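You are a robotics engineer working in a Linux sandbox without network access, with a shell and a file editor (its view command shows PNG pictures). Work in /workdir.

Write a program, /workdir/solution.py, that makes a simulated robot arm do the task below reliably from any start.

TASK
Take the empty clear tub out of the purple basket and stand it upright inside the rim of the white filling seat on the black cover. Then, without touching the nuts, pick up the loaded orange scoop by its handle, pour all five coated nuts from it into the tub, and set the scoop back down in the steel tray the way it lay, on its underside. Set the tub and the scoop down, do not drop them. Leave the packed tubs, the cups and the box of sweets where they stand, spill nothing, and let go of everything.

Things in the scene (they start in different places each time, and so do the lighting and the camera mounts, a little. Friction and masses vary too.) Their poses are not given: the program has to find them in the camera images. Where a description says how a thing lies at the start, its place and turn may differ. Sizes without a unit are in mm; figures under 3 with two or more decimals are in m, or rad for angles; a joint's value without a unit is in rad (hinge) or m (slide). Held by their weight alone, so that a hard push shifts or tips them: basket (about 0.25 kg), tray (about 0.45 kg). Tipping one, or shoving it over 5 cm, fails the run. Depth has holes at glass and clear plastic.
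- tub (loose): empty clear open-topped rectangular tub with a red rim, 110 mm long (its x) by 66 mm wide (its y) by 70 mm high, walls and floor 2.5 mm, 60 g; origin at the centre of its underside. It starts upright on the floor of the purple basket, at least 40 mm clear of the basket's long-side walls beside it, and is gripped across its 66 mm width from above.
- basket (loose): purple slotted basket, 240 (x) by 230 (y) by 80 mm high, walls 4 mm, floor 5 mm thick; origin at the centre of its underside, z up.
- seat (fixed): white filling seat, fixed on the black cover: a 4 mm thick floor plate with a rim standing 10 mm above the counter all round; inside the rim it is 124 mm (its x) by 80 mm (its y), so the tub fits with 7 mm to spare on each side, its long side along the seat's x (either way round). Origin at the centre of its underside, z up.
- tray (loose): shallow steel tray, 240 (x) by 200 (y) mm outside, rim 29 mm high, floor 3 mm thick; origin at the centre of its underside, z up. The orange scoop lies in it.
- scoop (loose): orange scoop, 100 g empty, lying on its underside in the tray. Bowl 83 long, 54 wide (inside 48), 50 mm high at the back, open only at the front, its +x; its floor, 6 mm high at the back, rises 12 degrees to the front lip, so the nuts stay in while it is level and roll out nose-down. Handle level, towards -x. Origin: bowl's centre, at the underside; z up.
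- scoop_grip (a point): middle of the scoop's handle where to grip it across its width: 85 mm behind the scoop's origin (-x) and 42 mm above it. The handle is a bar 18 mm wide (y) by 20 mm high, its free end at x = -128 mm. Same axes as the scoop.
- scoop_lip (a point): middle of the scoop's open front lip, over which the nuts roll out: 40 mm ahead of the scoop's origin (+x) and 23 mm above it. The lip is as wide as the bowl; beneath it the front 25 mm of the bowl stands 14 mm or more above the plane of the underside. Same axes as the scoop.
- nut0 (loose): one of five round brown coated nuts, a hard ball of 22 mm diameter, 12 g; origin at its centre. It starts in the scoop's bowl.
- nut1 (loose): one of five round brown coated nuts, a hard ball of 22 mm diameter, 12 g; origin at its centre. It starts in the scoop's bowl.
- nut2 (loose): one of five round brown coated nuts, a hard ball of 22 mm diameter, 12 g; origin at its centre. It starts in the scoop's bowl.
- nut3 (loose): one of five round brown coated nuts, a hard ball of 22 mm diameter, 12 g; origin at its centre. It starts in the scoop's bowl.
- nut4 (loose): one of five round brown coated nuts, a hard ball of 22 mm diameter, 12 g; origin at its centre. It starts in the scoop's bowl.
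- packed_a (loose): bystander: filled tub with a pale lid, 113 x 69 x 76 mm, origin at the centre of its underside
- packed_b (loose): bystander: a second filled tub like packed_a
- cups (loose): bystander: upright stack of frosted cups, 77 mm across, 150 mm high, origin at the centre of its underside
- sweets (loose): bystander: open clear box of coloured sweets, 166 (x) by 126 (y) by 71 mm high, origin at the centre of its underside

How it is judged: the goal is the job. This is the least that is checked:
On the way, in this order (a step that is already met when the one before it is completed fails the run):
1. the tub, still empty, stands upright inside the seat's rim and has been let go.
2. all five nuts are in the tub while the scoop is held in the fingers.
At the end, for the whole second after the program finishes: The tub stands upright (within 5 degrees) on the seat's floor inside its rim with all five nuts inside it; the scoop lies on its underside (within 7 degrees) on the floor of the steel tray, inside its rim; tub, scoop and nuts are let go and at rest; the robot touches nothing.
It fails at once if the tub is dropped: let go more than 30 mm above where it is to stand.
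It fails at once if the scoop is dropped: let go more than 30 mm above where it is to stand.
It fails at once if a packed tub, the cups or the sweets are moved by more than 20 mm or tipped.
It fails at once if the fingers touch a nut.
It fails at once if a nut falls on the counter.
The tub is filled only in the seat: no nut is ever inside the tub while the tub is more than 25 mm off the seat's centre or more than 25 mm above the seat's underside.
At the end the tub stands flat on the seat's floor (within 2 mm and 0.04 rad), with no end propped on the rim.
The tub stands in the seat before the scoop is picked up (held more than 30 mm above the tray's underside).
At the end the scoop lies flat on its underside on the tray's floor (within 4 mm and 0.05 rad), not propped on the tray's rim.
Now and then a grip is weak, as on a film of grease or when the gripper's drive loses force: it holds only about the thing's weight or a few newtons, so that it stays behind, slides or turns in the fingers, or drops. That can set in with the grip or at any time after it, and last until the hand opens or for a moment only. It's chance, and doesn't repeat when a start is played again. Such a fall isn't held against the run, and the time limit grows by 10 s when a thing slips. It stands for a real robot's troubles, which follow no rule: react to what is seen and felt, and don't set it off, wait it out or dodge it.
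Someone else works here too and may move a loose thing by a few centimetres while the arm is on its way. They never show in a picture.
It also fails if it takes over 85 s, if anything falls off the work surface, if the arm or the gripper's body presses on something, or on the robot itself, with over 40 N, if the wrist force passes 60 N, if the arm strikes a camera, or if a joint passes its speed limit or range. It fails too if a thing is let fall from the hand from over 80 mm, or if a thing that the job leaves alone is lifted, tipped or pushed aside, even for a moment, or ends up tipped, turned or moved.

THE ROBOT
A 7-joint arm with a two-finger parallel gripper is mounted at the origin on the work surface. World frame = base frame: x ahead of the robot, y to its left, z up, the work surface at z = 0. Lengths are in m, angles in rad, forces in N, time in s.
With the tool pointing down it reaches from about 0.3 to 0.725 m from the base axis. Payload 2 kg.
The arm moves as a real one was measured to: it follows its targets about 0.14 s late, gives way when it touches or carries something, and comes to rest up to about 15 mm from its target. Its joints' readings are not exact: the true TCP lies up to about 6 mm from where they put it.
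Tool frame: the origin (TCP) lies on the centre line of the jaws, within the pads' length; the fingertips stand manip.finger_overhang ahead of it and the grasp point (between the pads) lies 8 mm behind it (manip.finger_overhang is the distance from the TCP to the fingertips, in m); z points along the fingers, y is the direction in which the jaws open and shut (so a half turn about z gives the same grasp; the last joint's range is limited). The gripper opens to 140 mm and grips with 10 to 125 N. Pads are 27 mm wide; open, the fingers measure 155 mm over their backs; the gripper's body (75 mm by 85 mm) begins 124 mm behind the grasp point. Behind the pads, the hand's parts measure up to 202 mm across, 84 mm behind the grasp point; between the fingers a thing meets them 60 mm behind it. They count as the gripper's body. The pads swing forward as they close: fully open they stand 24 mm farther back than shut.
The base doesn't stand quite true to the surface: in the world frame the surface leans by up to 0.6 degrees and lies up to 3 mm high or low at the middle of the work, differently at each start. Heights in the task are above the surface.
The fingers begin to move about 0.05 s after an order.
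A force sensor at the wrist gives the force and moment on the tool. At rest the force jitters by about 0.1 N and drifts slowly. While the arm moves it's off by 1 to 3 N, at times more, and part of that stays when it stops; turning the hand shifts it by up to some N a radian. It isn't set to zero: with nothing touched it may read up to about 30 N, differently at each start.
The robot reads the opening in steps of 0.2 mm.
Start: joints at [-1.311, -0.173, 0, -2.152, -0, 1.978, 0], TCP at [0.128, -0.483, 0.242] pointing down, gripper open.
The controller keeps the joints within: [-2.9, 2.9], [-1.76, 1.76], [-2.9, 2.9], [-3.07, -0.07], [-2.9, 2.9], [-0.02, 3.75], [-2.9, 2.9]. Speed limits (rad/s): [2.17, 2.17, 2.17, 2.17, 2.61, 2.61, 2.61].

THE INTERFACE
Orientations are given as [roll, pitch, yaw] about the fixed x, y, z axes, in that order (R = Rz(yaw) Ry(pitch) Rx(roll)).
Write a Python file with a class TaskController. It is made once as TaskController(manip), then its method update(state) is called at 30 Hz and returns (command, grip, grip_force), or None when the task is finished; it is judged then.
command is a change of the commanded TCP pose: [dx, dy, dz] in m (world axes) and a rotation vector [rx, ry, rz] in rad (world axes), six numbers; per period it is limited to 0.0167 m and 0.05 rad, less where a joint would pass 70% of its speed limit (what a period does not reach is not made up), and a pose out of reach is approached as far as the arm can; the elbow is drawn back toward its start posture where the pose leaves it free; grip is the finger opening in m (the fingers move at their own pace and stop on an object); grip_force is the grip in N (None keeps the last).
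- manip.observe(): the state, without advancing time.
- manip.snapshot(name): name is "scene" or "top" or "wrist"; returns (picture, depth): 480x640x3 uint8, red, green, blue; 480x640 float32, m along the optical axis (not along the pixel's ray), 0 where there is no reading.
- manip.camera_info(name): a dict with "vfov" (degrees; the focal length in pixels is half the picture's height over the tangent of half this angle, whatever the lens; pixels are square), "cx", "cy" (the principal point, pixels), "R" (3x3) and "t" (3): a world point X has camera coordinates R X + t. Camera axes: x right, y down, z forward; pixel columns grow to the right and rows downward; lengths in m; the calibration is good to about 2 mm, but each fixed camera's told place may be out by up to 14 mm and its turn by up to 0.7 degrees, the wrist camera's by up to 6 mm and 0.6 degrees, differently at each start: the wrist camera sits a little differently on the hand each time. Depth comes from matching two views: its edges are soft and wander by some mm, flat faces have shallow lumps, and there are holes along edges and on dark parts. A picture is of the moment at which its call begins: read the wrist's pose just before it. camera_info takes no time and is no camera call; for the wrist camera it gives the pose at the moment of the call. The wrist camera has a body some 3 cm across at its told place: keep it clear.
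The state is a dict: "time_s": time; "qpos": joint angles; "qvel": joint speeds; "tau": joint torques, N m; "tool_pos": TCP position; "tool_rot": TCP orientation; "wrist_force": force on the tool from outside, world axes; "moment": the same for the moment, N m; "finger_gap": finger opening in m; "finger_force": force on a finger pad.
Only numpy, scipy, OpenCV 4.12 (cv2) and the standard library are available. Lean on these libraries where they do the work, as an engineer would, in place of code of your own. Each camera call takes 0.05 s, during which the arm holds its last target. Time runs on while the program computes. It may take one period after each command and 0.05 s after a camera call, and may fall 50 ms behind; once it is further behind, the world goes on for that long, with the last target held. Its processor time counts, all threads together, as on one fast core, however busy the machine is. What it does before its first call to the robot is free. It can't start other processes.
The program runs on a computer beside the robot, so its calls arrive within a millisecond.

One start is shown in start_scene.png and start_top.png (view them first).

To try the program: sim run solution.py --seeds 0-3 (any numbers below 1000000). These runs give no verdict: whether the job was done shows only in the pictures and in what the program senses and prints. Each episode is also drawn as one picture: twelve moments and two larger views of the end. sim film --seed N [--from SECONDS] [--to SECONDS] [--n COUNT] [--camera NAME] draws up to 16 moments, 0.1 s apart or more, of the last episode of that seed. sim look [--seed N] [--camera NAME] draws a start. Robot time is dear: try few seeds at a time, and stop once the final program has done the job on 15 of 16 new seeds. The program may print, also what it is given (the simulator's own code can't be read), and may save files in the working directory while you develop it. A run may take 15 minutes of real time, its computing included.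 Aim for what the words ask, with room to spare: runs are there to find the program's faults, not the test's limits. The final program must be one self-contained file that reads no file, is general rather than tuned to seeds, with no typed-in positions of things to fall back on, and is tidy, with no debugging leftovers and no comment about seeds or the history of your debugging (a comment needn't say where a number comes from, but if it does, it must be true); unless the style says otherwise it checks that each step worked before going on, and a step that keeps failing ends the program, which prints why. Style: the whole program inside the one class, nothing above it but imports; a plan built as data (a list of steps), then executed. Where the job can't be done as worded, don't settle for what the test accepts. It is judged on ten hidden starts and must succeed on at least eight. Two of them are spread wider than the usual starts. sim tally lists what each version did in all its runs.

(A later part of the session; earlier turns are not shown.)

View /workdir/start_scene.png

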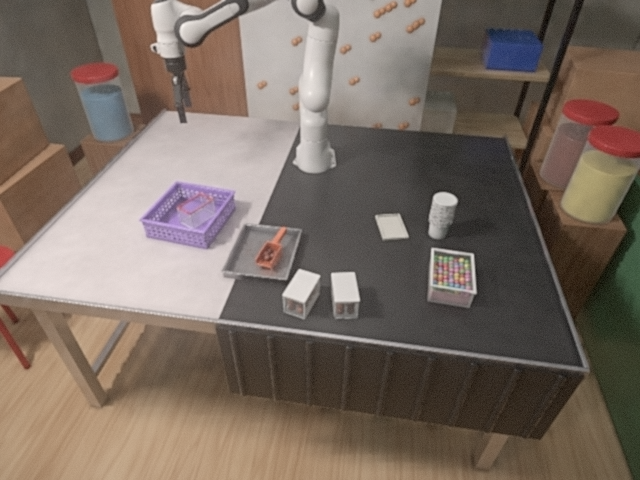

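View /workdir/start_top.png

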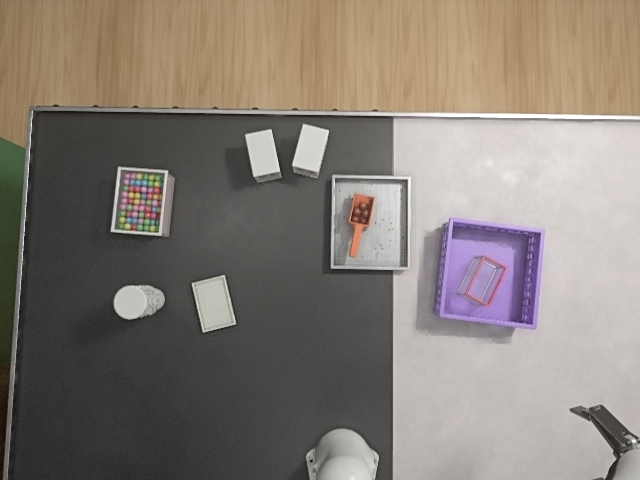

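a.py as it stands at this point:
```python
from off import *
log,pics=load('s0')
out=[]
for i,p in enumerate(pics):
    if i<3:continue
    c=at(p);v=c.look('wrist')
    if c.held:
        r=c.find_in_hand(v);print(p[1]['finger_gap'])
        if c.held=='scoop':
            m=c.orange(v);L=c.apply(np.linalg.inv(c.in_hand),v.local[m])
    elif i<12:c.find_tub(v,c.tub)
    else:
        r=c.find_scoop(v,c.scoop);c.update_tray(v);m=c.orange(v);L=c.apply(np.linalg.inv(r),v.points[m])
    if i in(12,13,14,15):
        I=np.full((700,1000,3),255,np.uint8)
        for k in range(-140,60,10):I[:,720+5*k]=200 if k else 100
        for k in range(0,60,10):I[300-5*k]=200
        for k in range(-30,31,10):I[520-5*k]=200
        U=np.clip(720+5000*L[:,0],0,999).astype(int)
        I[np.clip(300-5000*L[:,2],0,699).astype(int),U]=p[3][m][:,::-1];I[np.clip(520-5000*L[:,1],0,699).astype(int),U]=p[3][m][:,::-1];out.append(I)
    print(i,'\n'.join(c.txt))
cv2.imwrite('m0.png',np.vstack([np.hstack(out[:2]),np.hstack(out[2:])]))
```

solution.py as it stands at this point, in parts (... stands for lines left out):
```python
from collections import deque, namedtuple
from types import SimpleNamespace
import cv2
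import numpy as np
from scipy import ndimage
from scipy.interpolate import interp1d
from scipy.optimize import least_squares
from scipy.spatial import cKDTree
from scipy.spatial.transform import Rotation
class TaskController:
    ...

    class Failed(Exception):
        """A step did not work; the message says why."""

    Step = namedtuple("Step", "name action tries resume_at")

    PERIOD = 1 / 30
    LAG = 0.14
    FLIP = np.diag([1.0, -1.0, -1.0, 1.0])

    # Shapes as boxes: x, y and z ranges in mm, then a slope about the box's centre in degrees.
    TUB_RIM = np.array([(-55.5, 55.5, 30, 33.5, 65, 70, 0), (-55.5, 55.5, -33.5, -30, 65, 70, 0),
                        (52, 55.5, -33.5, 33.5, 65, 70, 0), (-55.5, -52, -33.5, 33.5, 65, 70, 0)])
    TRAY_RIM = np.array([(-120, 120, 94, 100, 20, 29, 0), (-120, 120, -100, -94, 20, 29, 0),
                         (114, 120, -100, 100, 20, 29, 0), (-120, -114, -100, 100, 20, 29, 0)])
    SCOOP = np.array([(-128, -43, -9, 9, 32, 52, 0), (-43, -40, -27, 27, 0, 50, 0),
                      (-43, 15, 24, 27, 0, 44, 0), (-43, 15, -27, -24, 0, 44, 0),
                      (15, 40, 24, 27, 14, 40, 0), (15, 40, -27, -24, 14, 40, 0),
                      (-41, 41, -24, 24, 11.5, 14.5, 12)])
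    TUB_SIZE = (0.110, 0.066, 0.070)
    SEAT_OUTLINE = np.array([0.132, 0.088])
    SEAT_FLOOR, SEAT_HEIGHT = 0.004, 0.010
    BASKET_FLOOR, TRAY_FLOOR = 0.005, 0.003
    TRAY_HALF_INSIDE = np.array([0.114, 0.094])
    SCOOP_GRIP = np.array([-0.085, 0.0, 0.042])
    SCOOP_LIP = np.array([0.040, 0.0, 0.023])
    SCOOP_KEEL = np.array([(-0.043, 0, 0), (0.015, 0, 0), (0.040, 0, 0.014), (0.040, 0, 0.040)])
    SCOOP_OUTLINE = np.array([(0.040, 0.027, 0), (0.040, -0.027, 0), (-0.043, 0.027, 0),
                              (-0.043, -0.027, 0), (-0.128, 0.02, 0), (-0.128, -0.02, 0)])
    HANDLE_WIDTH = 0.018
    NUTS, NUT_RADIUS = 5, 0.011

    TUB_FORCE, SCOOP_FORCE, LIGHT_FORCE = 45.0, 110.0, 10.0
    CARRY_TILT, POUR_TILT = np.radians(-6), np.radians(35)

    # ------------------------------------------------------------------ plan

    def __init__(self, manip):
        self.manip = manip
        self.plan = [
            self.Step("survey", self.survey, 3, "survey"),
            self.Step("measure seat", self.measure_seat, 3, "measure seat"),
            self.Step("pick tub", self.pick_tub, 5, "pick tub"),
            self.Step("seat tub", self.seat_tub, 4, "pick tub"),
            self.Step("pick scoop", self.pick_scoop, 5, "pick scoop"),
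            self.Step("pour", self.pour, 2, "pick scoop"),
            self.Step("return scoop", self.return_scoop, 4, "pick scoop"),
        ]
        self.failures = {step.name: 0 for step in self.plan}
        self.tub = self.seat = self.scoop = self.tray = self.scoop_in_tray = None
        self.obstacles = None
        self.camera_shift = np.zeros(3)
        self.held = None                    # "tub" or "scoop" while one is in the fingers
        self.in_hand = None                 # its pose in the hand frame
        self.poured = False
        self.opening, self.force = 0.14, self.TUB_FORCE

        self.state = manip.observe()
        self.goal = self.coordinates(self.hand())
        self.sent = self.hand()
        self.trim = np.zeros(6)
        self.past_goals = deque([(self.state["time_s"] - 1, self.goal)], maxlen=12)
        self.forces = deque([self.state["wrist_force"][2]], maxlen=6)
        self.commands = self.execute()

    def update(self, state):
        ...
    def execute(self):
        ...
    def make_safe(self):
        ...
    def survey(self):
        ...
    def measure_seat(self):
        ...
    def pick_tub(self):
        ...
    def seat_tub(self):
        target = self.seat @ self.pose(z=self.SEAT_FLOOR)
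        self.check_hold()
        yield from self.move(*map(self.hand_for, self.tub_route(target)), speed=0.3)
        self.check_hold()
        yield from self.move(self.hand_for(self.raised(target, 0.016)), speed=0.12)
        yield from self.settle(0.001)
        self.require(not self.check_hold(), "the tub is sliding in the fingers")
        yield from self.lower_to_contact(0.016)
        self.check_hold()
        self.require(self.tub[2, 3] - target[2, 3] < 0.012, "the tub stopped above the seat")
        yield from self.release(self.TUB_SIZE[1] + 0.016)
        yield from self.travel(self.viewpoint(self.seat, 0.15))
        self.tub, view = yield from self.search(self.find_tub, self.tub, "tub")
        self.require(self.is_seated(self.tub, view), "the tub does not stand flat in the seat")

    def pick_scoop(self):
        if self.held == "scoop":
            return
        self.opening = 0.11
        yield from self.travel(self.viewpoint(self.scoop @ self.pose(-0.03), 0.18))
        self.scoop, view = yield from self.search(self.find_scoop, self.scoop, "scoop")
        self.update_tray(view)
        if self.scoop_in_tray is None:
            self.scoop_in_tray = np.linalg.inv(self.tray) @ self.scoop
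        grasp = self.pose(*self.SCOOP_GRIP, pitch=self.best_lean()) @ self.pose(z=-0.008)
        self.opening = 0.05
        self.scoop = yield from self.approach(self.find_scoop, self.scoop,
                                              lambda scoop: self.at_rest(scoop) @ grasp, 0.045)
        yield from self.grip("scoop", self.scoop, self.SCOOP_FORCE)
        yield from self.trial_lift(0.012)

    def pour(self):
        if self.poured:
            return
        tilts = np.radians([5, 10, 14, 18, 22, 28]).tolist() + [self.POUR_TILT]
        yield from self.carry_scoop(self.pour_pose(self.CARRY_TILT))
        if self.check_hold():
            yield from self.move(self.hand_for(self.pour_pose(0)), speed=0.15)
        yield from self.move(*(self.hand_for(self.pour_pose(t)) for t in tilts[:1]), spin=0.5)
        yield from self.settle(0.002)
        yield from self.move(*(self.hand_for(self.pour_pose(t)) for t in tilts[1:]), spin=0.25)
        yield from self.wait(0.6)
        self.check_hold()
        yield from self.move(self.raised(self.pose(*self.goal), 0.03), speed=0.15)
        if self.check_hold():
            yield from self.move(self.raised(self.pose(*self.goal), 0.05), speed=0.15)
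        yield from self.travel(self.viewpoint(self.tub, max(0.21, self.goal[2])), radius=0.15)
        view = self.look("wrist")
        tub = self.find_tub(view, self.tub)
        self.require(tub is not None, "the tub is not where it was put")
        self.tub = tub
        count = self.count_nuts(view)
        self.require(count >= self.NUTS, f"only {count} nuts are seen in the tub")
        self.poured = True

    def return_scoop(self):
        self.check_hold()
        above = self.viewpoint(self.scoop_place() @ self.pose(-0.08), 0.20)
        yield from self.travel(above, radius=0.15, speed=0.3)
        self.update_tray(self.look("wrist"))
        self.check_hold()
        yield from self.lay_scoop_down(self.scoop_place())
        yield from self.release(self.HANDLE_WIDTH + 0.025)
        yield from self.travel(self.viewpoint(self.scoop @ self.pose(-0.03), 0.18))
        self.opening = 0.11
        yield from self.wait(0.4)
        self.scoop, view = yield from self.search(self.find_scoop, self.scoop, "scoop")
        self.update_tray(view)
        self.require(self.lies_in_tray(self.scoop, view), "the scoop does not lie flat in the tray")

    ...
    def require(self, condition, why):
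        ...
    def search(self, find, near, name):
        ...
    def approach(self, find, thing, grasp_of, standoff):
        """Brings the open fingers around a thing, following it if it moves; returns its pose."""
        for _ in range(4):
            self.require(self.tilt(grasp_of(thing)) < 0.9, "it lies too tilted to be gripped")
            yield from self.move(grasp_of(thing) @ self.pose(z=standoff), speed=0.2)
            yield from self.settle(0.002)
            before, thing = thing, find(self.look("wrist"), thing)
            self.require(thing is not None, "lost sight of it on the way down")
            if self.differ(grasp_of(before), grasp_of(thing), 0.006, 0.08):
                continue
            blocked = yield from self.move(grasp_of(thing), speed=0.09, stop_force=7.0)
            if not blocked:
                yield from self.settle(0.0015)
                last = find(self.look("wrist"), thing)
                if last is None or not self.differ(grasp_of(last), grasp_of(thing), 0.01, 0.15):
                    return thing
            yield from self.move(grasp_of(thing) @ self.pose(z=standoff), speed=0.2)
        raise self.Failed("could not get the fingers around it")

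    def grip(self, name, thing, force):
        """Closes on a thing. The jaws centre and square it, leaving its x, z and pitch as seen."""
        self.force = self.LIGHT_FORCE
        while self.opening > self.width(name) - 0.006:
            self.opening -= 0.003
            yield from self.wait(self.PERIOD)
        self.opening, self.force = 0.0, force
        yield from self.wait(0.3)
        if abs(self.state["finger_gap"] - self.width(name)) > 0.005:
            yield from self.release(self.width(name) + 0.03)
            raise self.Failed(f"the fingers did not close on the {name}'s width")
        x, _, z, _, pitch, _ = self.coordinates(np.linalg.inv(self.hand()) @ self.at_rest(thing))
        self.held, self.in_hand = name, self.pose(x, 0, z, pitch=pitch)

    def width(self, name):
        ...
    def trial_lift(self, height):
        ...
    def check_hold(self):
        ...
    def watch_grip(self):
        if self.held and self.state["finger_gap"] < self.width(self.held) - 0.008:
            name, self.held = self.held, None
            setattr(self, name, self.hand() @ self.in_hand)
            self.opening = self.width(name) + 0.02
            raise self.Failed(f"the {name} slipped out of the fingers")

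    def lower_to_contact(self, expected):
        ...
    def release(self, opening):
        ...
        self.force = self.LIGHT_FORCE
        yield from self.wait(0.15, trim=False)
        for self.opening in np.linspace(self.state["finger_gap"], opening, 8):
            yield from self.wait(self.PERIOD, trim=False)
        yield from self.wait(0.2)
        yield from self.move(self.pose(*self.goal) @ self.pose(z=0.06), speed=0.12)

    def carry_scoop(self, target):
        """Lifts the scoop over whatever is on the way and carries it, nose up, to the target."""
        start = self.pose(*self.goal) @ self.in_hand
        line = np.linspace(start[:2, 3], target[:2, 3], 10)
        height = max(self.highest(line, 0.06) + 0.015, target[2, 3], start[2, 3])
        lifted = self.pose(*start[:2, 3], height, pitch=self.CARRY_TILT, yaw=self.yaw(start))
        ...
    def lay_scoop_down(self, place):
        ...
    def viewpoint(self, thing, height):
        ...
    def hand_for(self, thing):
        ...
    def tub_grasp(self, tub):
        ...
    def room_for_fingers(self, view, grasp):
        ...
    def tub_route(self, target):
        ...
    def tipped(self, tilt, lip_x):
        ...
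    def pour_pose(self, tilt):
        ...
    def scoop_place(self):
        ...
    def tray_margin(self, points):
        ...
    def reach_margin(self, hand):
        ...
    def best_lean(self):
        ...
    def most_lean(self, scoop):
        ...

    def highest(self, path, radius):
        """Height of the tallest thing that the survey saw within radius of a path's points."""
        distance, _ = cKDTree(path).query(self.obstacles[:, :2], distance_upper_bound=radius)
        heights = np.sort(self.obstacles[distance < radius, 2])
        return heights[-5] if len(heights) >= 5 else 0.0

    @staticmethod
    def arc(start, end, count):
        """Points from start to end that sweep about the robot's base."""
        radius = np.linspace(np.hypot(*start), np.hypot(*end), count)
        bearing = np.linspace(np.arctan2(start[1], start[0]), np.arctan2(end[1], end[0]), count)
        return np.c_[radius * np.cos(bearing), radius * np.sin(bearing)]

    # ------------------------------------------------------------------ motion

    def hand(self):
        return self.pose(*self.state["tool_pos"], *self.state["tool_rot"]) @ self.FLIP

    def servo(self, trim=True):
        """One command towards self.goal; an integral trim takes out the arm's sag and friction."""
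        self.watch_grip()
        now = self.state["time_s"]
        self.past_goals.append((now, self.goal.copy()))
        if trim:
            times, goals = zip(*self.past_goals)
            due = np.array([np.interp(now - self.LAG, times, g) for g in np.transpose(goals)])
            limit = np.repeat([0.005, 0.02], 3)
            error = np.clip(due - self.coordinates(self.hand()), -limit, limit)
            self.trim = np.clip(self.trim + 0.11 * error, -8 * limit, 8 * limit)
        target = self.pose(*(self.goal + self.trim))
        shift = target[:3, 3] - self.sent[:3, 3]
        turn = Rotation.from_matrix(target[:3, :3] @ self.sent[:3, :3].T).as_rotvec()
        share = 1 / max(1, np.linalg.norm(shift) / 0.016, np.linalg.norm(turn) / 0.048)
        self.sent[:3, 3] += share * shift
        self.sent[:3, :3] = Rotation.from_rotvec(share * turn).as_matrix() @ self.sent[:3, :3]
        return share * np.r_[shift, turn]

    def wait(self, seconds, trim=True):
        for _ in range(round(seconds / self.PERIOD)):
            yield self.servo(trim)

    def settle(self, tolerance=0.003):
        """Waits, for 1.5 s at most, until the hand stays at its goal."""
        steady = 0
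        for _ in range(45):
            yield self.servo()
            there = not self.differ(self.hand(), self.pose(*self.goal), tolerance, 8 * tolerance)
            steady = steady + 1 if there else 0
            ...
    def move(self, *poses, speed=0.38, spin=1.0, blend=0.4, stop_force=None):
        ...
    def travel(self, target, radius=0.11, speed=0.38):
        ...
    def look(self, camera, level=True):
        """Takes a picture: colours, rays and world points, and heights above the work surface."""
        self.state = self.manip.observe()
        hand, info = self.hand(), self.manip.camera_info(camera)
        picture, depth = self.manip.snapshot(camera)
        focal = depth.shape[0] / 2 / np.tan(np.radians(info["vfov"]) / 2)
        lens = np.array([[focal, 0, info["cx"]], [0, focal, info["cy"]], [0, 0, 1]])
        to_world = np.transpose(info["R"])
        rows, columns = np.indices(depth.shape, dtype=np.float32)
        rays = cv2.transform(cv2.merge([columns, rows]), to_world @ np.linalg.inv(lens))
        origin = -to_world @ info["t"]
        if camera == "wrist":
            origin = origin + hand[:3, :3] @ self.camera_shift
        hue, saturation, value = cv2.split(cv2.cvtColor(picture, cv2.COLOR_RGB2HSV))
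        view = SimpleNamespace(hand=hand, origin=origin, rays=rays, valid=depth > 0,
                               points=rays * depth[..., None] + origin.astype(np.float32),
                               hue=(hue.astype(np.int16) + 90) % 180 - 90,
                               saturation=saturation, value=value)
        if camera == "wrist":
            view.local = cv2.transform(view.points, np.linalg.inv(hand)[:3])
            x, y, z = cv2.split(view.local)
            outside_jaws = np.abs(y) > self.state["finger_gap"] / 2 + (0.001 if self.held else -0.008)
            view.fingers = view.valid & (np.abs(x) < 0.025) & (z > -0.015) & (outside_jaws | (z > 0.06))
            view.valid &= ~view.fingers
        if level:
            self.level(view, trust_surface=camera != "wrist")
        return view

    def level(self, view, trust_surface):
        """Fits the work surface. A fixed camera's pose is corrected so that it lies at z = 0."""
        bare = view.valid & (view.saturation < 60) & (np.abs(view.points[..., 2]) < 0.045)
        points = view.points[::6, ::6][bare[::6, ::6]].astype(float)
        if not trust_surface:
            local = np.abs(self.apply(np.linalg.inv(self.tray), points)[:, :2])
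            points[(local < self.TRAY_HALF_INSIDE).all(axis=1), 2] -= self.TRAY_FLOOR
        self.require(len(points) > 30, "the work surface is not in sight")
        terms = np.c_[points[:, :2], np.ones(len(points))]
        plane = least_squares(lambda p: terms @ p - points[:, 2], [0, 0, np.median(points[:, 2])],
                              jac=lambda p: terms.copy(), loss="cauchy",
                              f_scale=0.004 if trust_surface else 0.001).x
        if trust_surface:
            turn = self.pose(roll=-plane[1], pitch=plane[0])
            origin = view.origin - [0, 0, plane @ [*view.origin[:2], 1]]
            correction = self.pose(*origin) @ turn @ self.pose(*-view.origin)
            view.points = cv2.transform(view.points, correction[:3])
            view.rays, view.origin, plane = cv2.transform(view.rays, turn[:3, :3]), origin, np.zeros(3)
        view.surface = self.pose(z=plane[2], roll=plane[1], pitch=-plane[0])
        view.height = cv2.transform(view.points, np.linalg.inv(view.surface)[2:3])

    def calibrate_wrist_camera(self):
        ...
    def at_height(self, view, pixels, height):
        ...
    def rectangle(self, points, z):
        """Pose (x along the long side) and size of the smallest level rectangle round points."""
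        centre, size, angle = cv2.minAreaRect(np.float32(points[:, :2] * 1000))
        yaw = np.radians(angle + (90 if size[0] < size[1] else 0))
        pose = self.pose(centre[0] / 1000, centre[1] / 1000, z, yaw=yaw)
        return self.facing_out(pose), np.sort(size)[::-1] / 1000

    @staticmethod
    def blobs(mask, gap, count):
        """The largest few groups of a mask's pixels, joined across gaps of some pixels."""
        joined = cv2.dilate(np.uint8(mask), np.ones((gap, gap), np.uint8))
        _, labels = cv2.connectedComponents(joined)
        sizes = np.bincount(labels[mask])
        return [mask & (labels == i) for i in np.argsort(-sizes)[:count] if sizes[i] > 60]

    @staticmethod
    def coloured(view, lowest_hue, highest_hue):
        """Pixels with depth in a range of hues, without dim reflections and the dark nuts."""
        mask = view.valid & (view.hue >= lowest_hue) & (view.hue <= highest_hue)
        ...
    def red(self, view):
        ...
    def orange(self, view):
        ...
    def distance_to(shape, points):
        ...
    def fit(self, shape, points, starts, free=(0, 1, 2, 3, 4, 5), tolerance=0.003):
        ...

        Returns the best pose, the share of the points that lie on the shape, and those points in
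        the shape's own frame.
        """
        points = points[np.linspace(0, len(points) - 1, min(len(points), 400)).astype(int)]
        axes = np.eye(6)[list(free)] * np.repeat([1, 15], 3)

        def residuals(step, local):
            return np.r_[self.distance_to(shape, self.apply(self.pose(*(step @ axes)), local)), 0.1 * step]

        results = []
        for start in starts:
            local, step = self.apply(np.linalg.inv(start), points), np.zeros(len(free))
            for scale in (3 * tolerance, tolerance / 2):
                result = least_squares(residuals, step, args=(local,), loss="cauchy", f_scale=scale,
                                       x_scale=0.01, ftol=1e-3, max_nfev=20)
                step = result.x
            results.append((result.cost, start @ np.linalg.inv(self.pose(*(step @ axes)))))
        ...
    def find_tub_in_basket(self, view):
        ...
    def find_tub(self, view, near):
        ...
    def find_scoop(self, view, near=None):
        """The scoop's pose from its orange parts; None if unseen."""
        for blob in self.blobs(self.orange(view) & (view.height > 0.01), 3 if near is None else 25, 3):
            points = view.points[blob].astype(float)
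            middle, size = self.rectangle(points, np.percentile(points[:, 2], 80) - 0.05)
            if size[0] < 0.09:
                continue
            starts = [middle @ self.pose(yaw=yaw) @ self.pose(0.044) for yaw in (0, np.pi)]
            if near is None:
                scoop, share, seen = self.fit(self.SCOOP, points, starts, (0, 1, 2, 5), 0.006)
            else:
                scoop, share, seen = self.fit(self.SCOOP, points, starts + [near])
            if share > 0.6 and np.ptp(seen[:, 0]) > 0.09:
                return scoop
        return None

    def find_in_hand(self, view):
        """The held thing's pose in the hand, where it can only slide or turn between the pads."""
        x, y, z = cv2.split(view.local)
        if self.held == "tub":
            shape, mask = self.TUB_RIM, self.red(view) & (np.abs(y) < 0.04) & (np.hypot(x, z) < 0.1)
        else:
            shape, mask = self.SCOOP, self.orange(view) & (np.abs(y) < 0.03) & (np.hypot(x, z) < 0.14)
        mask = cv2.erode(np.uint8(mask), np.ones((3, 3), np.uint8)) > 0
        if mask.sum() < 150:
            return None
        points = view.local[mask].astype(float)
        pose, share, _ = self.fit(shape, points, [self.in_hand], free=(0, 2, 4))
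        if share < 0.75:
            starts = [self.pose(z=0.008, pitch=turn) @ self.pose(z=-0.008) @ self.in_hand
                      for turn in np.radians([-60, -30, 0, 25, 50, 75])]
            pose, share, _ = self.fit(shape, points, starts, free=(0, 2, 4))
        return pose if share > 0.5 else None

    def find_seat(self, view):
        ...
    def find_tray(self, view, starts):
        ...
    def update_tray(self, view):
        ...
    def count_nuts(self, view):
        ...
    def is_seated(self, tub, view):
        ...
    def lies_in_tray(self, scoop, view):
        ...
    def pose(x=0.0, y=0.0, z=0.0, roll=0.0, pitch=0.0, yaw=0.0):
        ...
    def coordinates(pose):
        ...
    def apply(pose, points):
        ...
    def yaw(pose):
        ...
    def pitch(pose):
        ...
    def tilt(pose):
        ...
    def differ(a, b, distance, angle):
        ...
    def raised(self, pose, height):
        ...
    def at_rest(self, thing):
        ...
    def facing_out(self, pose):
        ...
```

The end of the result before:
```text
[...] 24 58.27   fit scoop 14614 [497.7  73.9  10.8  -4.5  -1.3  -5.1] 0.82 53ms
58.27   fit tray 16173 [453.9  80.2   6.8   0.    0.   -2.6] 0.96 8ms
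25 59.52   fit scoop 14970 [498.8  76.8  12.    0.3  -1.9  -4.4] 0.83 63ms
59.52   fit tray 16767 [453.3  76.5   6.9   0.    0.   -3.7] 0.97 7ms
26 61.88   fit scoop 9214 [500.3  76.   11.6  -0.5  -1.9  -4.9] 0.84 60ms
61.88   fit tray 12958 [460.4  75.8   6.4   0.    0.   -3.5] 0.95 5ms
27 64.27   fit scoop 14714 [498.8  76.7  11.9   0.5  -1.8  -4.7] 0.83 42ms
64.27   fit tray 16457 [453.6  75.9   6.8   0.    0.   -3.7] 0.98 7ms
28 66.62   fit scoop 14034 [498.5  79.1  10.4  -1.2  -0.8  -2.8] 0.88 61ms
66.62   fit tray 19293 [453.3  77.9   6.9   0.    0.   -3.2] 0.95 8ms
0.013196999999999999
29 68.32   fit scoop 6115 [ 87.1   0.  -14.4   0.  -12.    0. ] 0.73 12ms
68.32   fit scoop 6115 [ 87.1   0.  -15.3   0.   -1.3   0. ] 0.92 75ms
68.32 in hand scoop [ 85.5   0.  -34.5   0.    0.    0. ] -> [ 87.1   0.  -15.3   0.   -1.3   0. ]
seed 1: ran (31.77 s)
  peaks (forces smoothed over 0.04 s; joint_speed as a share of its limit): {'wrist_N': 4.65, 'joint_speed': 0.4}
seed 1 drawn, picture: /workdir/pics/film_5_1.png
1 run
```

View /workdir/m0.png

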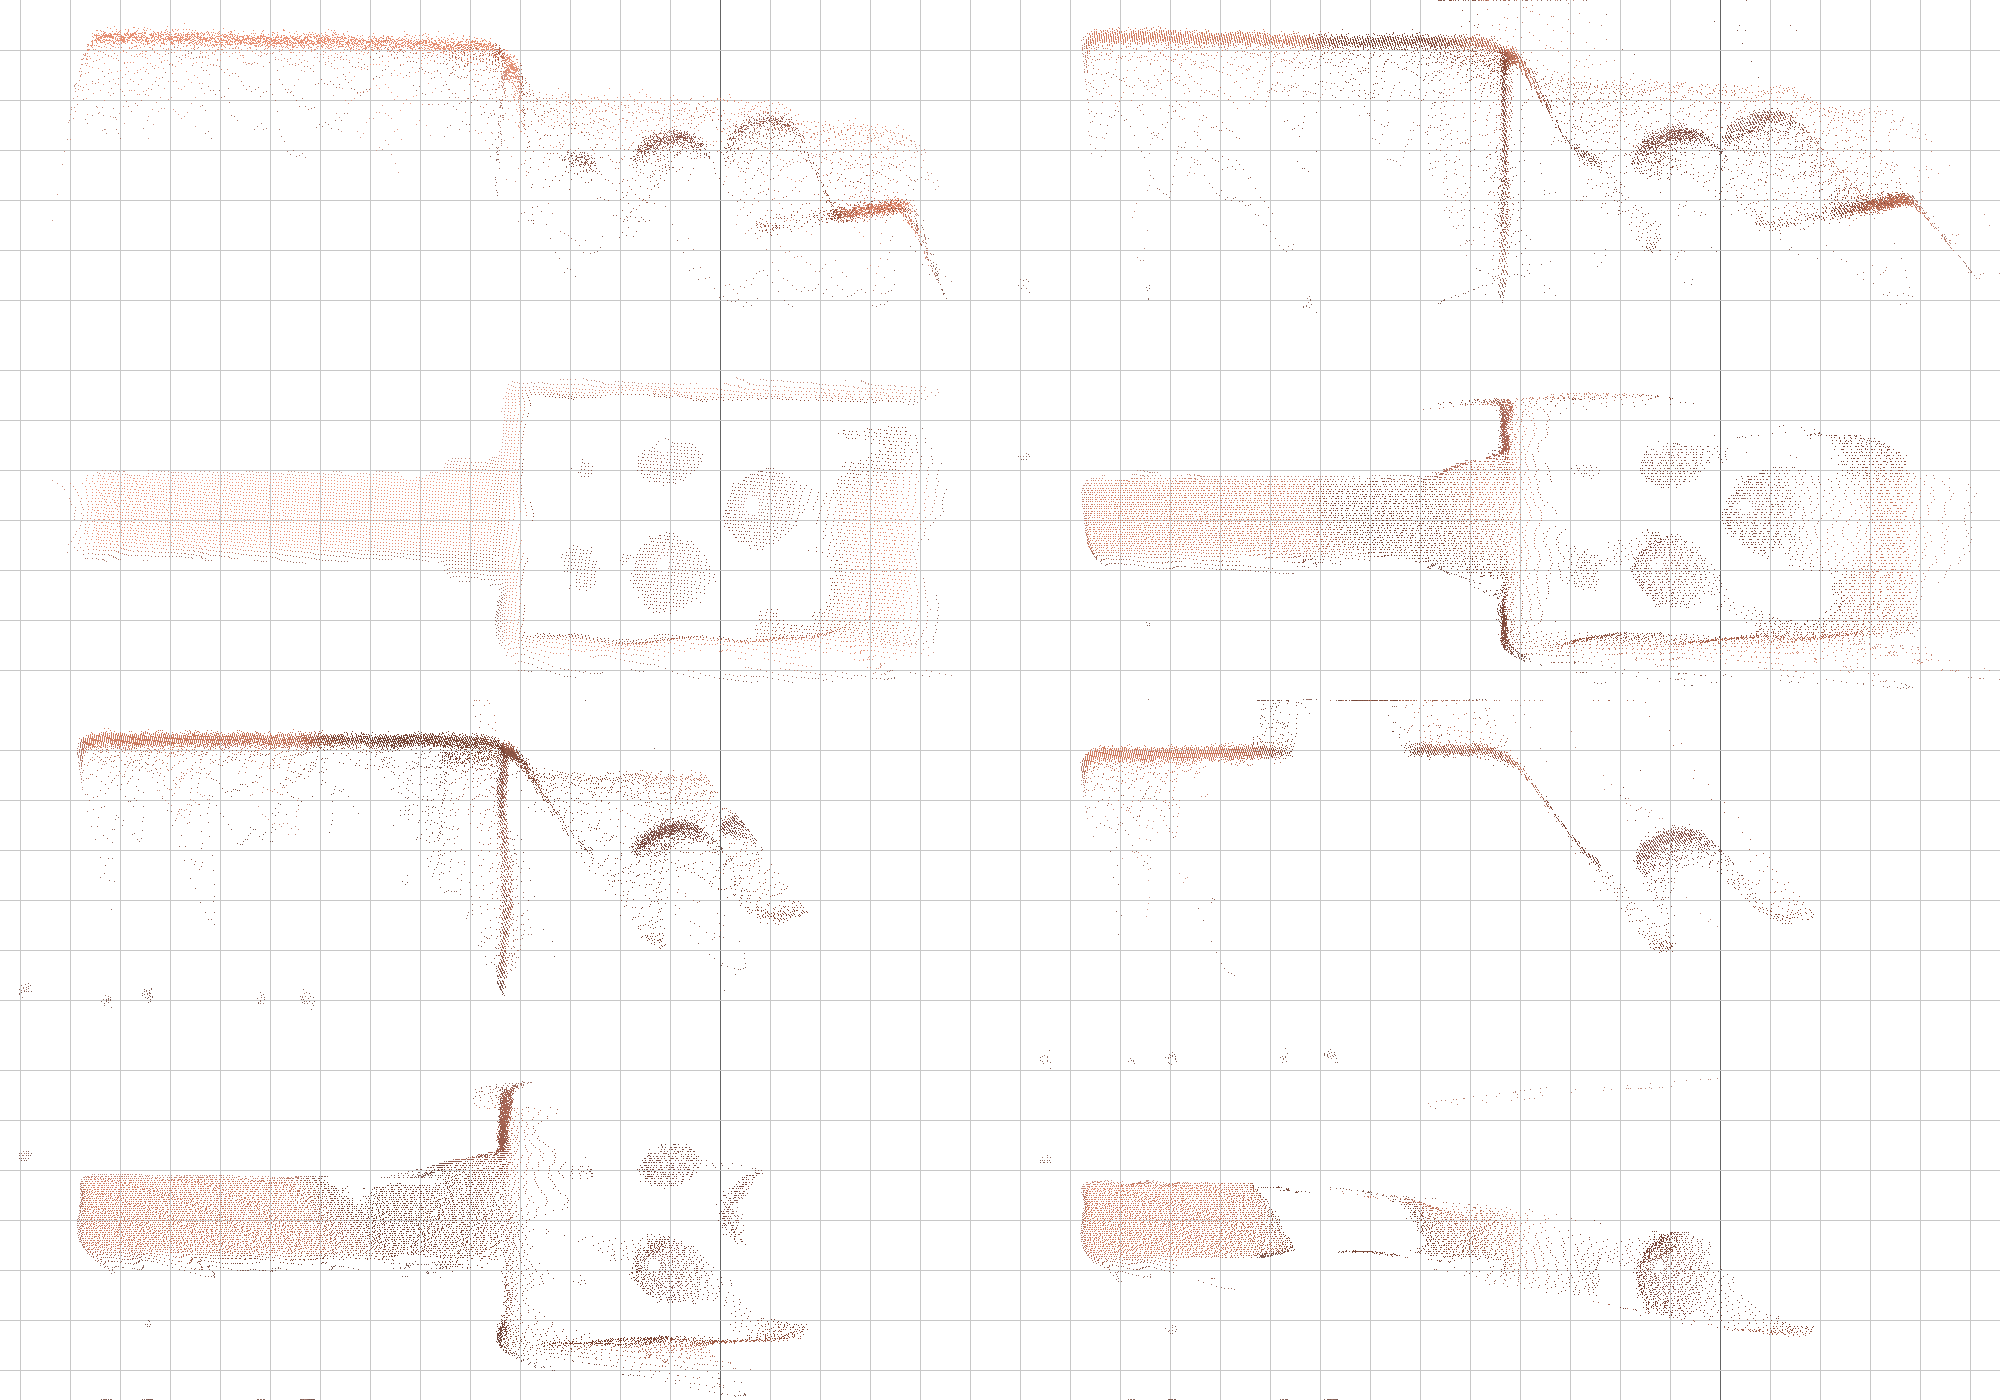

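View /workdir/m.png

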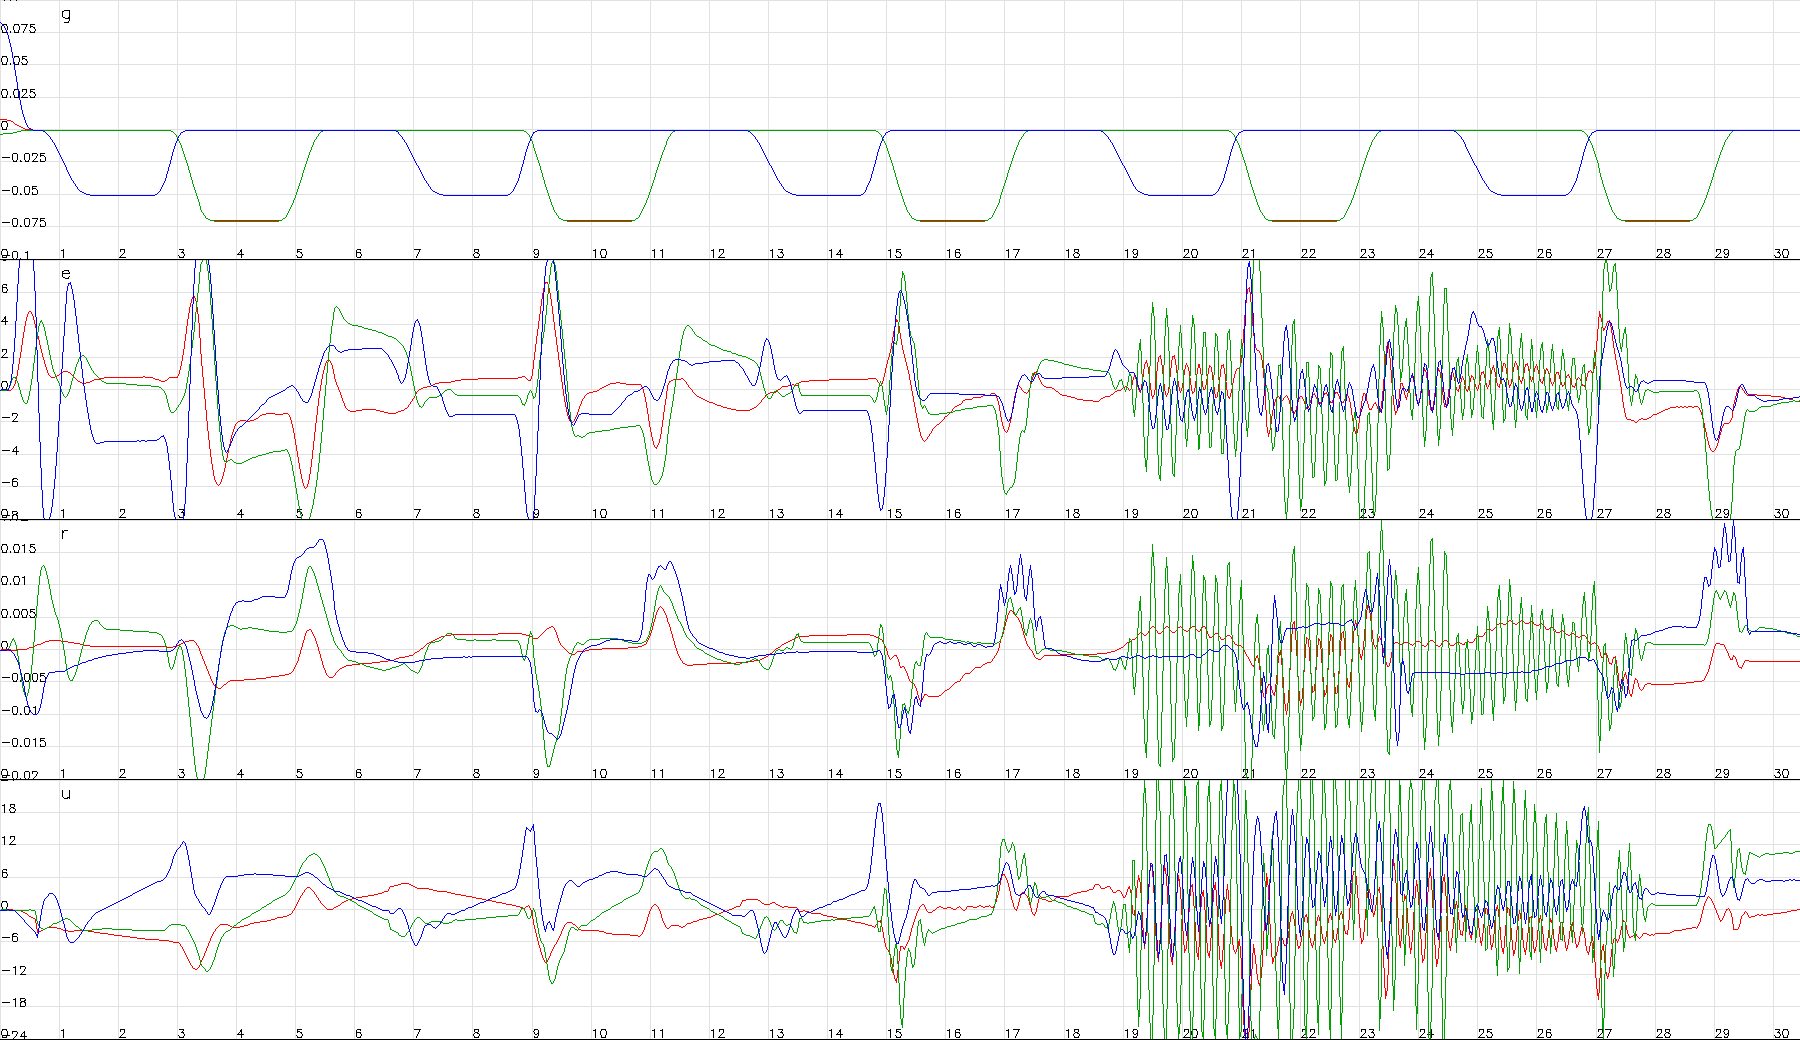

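```bash
cd /workdir; cat > ed.py <<'E'
import re
class Ed:
    def __init__(s,f='solution.py'):s.f=f;s.t=open(f).read()
    def r(s,a,b,n=1):
        assert s.t.count(a)==n,(a,s.t.count(a));s.t=s.t.replace(a,b)
    def fn(s,name,new):
        m=re.search(r'(    @staticmethod\n)?    def %s\(.*?\n(?=\n    (def |@|# ---))'%name,s.t,re.S);assert m,name
        s.t=s.t[:m.start()]+new.lstrip('\n')+s.t[m.end()+(0 if new else 1):]
    def w(s):open(s.f,'w').write(s.t)
E
python3 - <<'E'
from ed import *
e=Ed()
e.fn('servo','''
    def servo(self, trim=True):
        """One command towards self.goal, with PID feedback against the arm's sag and friction.

        The integral part, the trim, works mostly at rest and is switched off during contact.
        """
        self.watch_grip()
        now = self.state["time_s"]
        self.past_goals.append((now, self.goal.copy()))
        times, goals = zip(*self.past_goals)
        due = np.array([np.interp(now - self.LAG, times, g) for g in np.transpose(goals)])
        error = np.clip(due - self.coordinates(self.hand()), -self.ERROR_LIMIT, self.ERROR_LIMIT)
        if trim:
            gain = 0.15 if np.abs(due - self.goal).max() < 0.0005 else 0.03
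            self.trim = np.clip(self.trim + gain * error, -5 * self.ERROR_LIMIT, 5 * self.ERROR_LIMIT)
        change = (error - self.error) * self.PERIOD / max(now - times[-2], self.PERIOD)
        self.error = error
        target = self.pose(*(self.goal + self.trim + self.P_GAIN * error + self.D_GAIN * change))
        shift = target[:3, 3] - self.sent[:3, 3]
        turn = Rotation.from_matrix(target[:3, :3] @ self.sent[:3, :3].T).as_rotvec()
        share = 1 / max(1, np.linalg.norm(shift) / 0.016, np.linalg.norm(turn) / 0.048)
        self.sent[:3, 3] += share * shift
        self.sent[:3, :3] = Rotation.from_rotvec(share * turn).as_matrix() @ self.sent[:3, :3]
        return share * np.r_[shift, turn]
''')
e.r('''    LAG = 0.14
''','''    LAG = 0.15
    P_GAIN, D_GAIN = np.repeat([1.2, 0.9], 3), np.repeat([2.2, 1.5], 3)
    ERROR_LIMIT = np.repeat([0.01, 0.04], 3)
''')
e.r("self.trim = np.zeros(6)","self.trim, self.error = np.zeros(6), np.zeros(6)")
e.r("45.0, 110.0, 10.0","45.0, 80.0, 10.0")
e.r('''if abs(self.state["finger_gap"] - self.width(name)) > 0.005''','''if abs(self.state["finger_gap"] - self.width(name)) > 0.007''')
e.r("self.width(self.held) - 0.008","self.width(self.held) - 0.012")
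e.fn('settle','''
    def settle(self, tolerance=0.008, patience=1.0):
        """Waits until the hand stays at its goal, or for patience seconds."""
        steady = 0
        for _ in range(round(patience / self.PERIOD)):
            yield self.servo()
            there = not self.differ(self.hand(), self.pose(*self.goal), tolerance, 8 * tolerance)
            steady = steady + 1 if there else 0
            if steady >= 4:
                return
''')
e.fn('tub_route','')
e.fn('carry_scoop','''
    def carry(self, target, clearance, **pace):
        """Lifts the held thing above whatever is on the way and carries it to a target pose."""
        start = self.pose(*self.goal) @ self.in_hand
        line = np.linspace(start[:2, 3], target[:2, 3], 30)
        height = max(self.highest(line, 0.075) + clearance, target[2, 3], start[2, 3])
        lifted = self.pose(*start[:2, 3], height, pitch=self.pitch(target), yaw=self.yaw(start))
        route = (lifted, self.raised(target, height - target[2, 3]), target)
        yield from self.move(*map(self.hand_for, route), **pace)
''')
e.r("self.carry_scoop(self.pour_pose(self.CARRY_TILT))","self.carry(self.pour_pose(self.CARRY_TILT), 0.02, speed=0.22, spin=0.6, blend=0.55)")
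e.r('''        self.check_hold()
        yield from self.move(*map(self.hand_for, self.tub_route(target)), speed=0.3)
''','''        yield from self.carry(self.raised(target, 0.04), 0.03, speed=0.34, blend=0.5)
''')
e.r("self.settle(0.001)","self.settle(0.0015, patience=2.0)")
e.r('''speed=0.2)
            yield from self.settle(0.002)''','''speed=0.2)
            yield from self.settle(0.004)''')
e.r("                yield from self.settle(0.0015)","                yield from self.settle(0.002)")
e.r("self.scoop @ self.pose(-0.03), 0.18","self.scoop @ self.pose(-0.055), 0.18",2)
e.r("94, 100, 20","92, 100, 20");e.r("-100, -94,","-100, -92,");e.r("(114, 120,","(112, 120,");e.r("-120, -114,","-120, -112,");e.r("[0.114, 0.094]","[0.112, 0.092]")
e.r('''        focal = depth''','''        if camera == "wrist":
            depth = self.sharpened(depth)
        focal = depth''')
e.r('''    def level(self''','''    @staticmethod
    def sharpened(depth):
        """Gives the pixels on a smeared depth edge the depth of its near side."""
        nearest = cv2.erode(np.where(depth > 0, depth, np.inf), np.ones((5, 5), np.uint8))
        return np.where(depth - nearest > 0.004, nearest, depth)

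    def level(self''')
e.r('''        def residuals(step, local):
            return np.r_[self.distance_to(shape, self.apply(self.pose(*(step @ axes)), local)), 0.1 * step]
''','''        def adjustment(step, local):
            change, centre = self.pose(*(step @ axes)), local.mean(axis=0)
            change[:3, 3] += centre - change[:3, :3] @ centre
            return change

        def residuals(step, local):
            moved = self.apply(adjustment(step, local), local)
            return np.r_[self.distance_to(shape, moved), 0.1 * step]
''')
e.r("np.linalg.inv(self.pose(*(step @ axes)))","np.linalg.inv(adjustment(step, local))")
e.r('''            if near is None:
                scoop, share, seen = self.fit(self.SCOOP, points, starts, (0, 1, 2, 5), 0.006)
            else:
                scoop, share, seen = self.fit(self.SCOOP, points, starts + [near])
''','''            if near is None:
                scoop, share, seen = self.fit(self.SCOOP, points, starts, (0, 1, 2, 5), 0.006)
            else:
                starts.append(self.pose(*near[:3, 3], yaw=self.yaw(near)))
                scoop, share, seen = self.fit(self.SCOOP, points, starts, (0, 1, 2, 5))
                tilted = self.fit(self.SCOOP, points, [scoop, near])
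                if tilted[1] > share + 0.07:
                    scoop, share, seen = tilted
''')
e.r("(np.hypot(x, z) < 0.14)","(np.hypot(x, z) < 0.06)")
e.w()
E
sed -i 's/if i in(12,13,14,15)/if i in (12,13,23,15)/' a.py; python3 a.py | grep -v '^0\.'
```

```text
3 8.93   fit tub 4071 [ 544.6 -395.2   10.4    0.3    0.2  162.1] 0.99 34ms
4 11.32   fit tub 6746 [ 544.5 -393.1   10.9   -0.1    0.4  162. ] 0.99 22ms
5 13.57   fit tub 10518 [ 544.7 -392.5   11.     0.    -0.5  -17.2] 0.99 23ms
6 16.18   fit tub 6874 [  3.4   0.  -36.    0.   -2.7   0. ] 0.99 16ms
16.18 in hand tub [  0.8   0.  -38.3   0.   -0.    0. ] -> [  3.4   0.  -36.    0.   -2.7   0. ]
7 16.23   fit tub 6758 [  0.8   0.  -37.9   0.   -0.6   0. ] 0.99 5ms
16.23 in hand tub [  1.    0.  -37.8   0.   -0.7   0. ] -> [  0.8   0.  -37.9   0.   -0.6   0. ]
8 20.72   fit tub 6750 [  0.8   0.  -37.7   0.   -0.6   0. ] 0.98 9ms
20.72 in hand tub [  0.8   0.  -37.9   0.   -0.6   0. ] -> [  0.8   0.  -37.7   0.   -0.6   0. ]
9 22.50   fit tub 6795 [  0.6   0.  -37.8   0.   -0.6   0. ] 0.98 5ms
22.50 in hand tub [  0.7   0.  -37.9   0.   -0.5   0. ] -> [  0.6   0.  -37.8   0.   -0.6   0. ]
10 23.78   fit tub 7034 [  2.5   0.  -36.2   0.   -2.3   0. ] 0.98 18ms
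23.78 in hand tub [  0.6   0.  -37.8   0.   -0.6   0. ] -> [  2.5   0.  -36.2   0.   -2.3   0. ]
11 26.83   fit tub 4778 [429.8 333.3  12.2  -0.1  -0.3 -11.5] 0.96 20ms
12 29.58   fit scoop 9137 [504.1  77.3   8.9   0.    0.   -5. ] 0.84 46ms
29.58   fit scoop 9137 [505.1  76.6   9.6  -1.4  -0.7  -4.7] 0.84 54ms
29.58   fit tray 16816 [460.6  74.6   6.4   0.    0.   -3.4] 0.92 7ms
13 31.03   fit scoop 13891 [501.4  79.    9.4   0.    0.   -6.1] 0.78 37ms
31.03   fit scoop 13891 [502.3  79.9  11.9   1.6  -1.9  -4.7] 0.79 52ms
31.03   fit tray 20820 [452.6  76.4   6.8   0.    0.   -3.8] 0.96 10ms
14 33.52   fit scoop 14460 [503.8  81.4   9.1   0.    0.   -3.3] 0.87 41ms
33.52   fit scoop 14460 [502.5  82.6  10.8   0.9  -1.1  -2.9] 0.88 68ms
33.52   fit tray 23646 [452.1  75.7   6.9   0.    0.   -3.5] 0.93 10ms
15 35.17   fit scoop 4979 [ 85.9   0.  -36.5   0.   -1.    0. ] 0.93 8ms
35.17 in hand scoop [ 83.5   0.  -35.6   0.    0.    0. ] -> [ 85.9   0.  -36.5   0.   -1.    0. ]
16 39.92   fit scoop 9170 [499.6  77.8   8.9   0.    0.   -4.9] 0.85 56ms
39.92   fit scoop 9170 [501.9  80.5  10.9   4.9  -1.5  -4.5] 0.85 56ms
39.92   fit tray 16518 [460.8  74.5   6.4   0.    0.   -3.7] 0.92 7ms
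17 42.30   fit scoop 14856 [499.   78.6   9.2   0.    0.   -4.2] 0.82 65ms
42.30   fit scoop 14856 [499.6  77.6  10.1  -1.2  -0.8  -4.6] 0.82 50ms
42.30   fit tray 19686 [452.9  75.2   6.8   0.    0.   -3.8] 0.97 9ms
18 44.62   fit scoop 14148 [497.9  82.2   9.2   0.    0.   -1.6] 0.85 48ms
44.62   fit scoop 14148 [498.3  82.3  10.5   0.2  -0.9  -1.6] 0.86 66ms
44.62   fit tray 22488 [452.3  77.9   6.9   0.    0.   -3.3] 0.94 7ms
19 46.30   fit scoop 4840 [ 87.7   0.  -36.3   0.   -0.7   0. ] 0.96 9ms
46.30 in hand scoop [ 85.5   0.  -34.7   0.    0.    0. ] -> [ 87.7   0.  -36.3   0.   -0.7   0. ]
20 49.88   fit scoop 9258 [498.2  77.    8.9   0.    0.   -4.7] 0.85 51ms
49.88   fit scoop 9258 [499.5  79.6  10.4   4.4  -1.1  -3.8] 0.84 54ms
49.88   fit tray 17141 [460.9  75.2   6.5   0.    0.   -3.5] 0.91 9ms
21 52.27   fit scoop 14658 [497.4  78.    9.3   0.    0.   -4. ] 0.80 45ms
52.27   fit scoop 14658 [497.9  76.2  10.1  -0.8  -0.7  -4.7] 0.81 68ms
52.27   fit tray 20259 [452.9  77.1   6.9   0.    0.   -3.5] 0.92 11ms
22 53.62   fit scoop 14180 [496.6  79.5   9.3   0.    0.   -2.2] 0.78 46ms
53.62   fit scoop 14180 [497.2  79.3  11.7  -0.5  -1.8  -2.2] 0.77 45ms
53.62   fit tray 20116 [453.   81.3   6.8   0.    0.   -3.2] 0.95 15ms
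23 56.12   fit scoop 14042 [497.4  81.1   9.1   0.    0.   -2.2] 0.87 41ms
56.12   fit scoop 14042 [496.7  80.7  10.4  -1.1  -0.9  -1.7] 0.87 43ms
56.12   fit tray 22461 [452.3  76.2   6.9   0.    0.   -4. ] 0.95 12ms
24 58.27   fit scoop 14638 [497.4  78.3   9.2   0.    0.   -4.1] 0.81 45ms
58.27   fit scoop 14638 [496.8  77.7  10.1  -0.8  -0.8  -1.9] 0.82 43ms
58.27   fit tray 19717 [452.8  75.6   6.8   0.    0.   -3.9] 0.94 10ms
25 59.52   fit scoop 14944 [497.4  78.    9.3   0.    0.   -3.3] 0.84 36ms
59.52   fit scoop 14944 [497.9  77.8  10.1  -0.1  -0.8  -3.3] 0.84 34ms
59.52   fit tray 20166 [452.7  77.8   6.9   0.    0.   -4. ] 0.96 9ms
26 61.88   fit scoop 9228 [498.1  76.6   8.9   0.    0.   -5.3] 0.85 40ms
61.88   fit scoop 9228 [499.2  78.   10.3   2.1  -1.1  -5.5] 0.86 41ms
61.88   fit tray 16710 [461.2  75.    6.4   0.    0.   -3.9] 0.94 6ms
27 64.27   fit scoop 14737 [497.4  77.9   9.2   0.    0.   -4.1] 0.81 59ms
64.27   fit scoop 14737 [497.4  81.3  11.8   2.9  -1.8  -2.3] 0.80 61ms
64.27   fit tray 19848 [452.5  75.3   6.8   0.    0.   -3.5] 0.94 10ms
28 66.62   fit scoop 14016 [497.5  80.7   9.1   0.    0.   -2.2] 0.85 32ms
66.62   fit scoop 14016 [496.1  78.   10.8  -0.9  -1.2  -3.3] 0.86 51ms
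66.62   fit tray 22204 [452.8  81.    6.9   0.    0.   -3.2] 0.94 9ms
29 68.32   fit scoop 4885 [ 87.6   0.  -36.    0.   -0.7   0. ] 0.95 8ms
68.32 in hand scoop [ 85.5   0.  -34.5   0.    0.    0. ] -> [ 87.6   0.  -36.    0.   -0.7   0. ]
```

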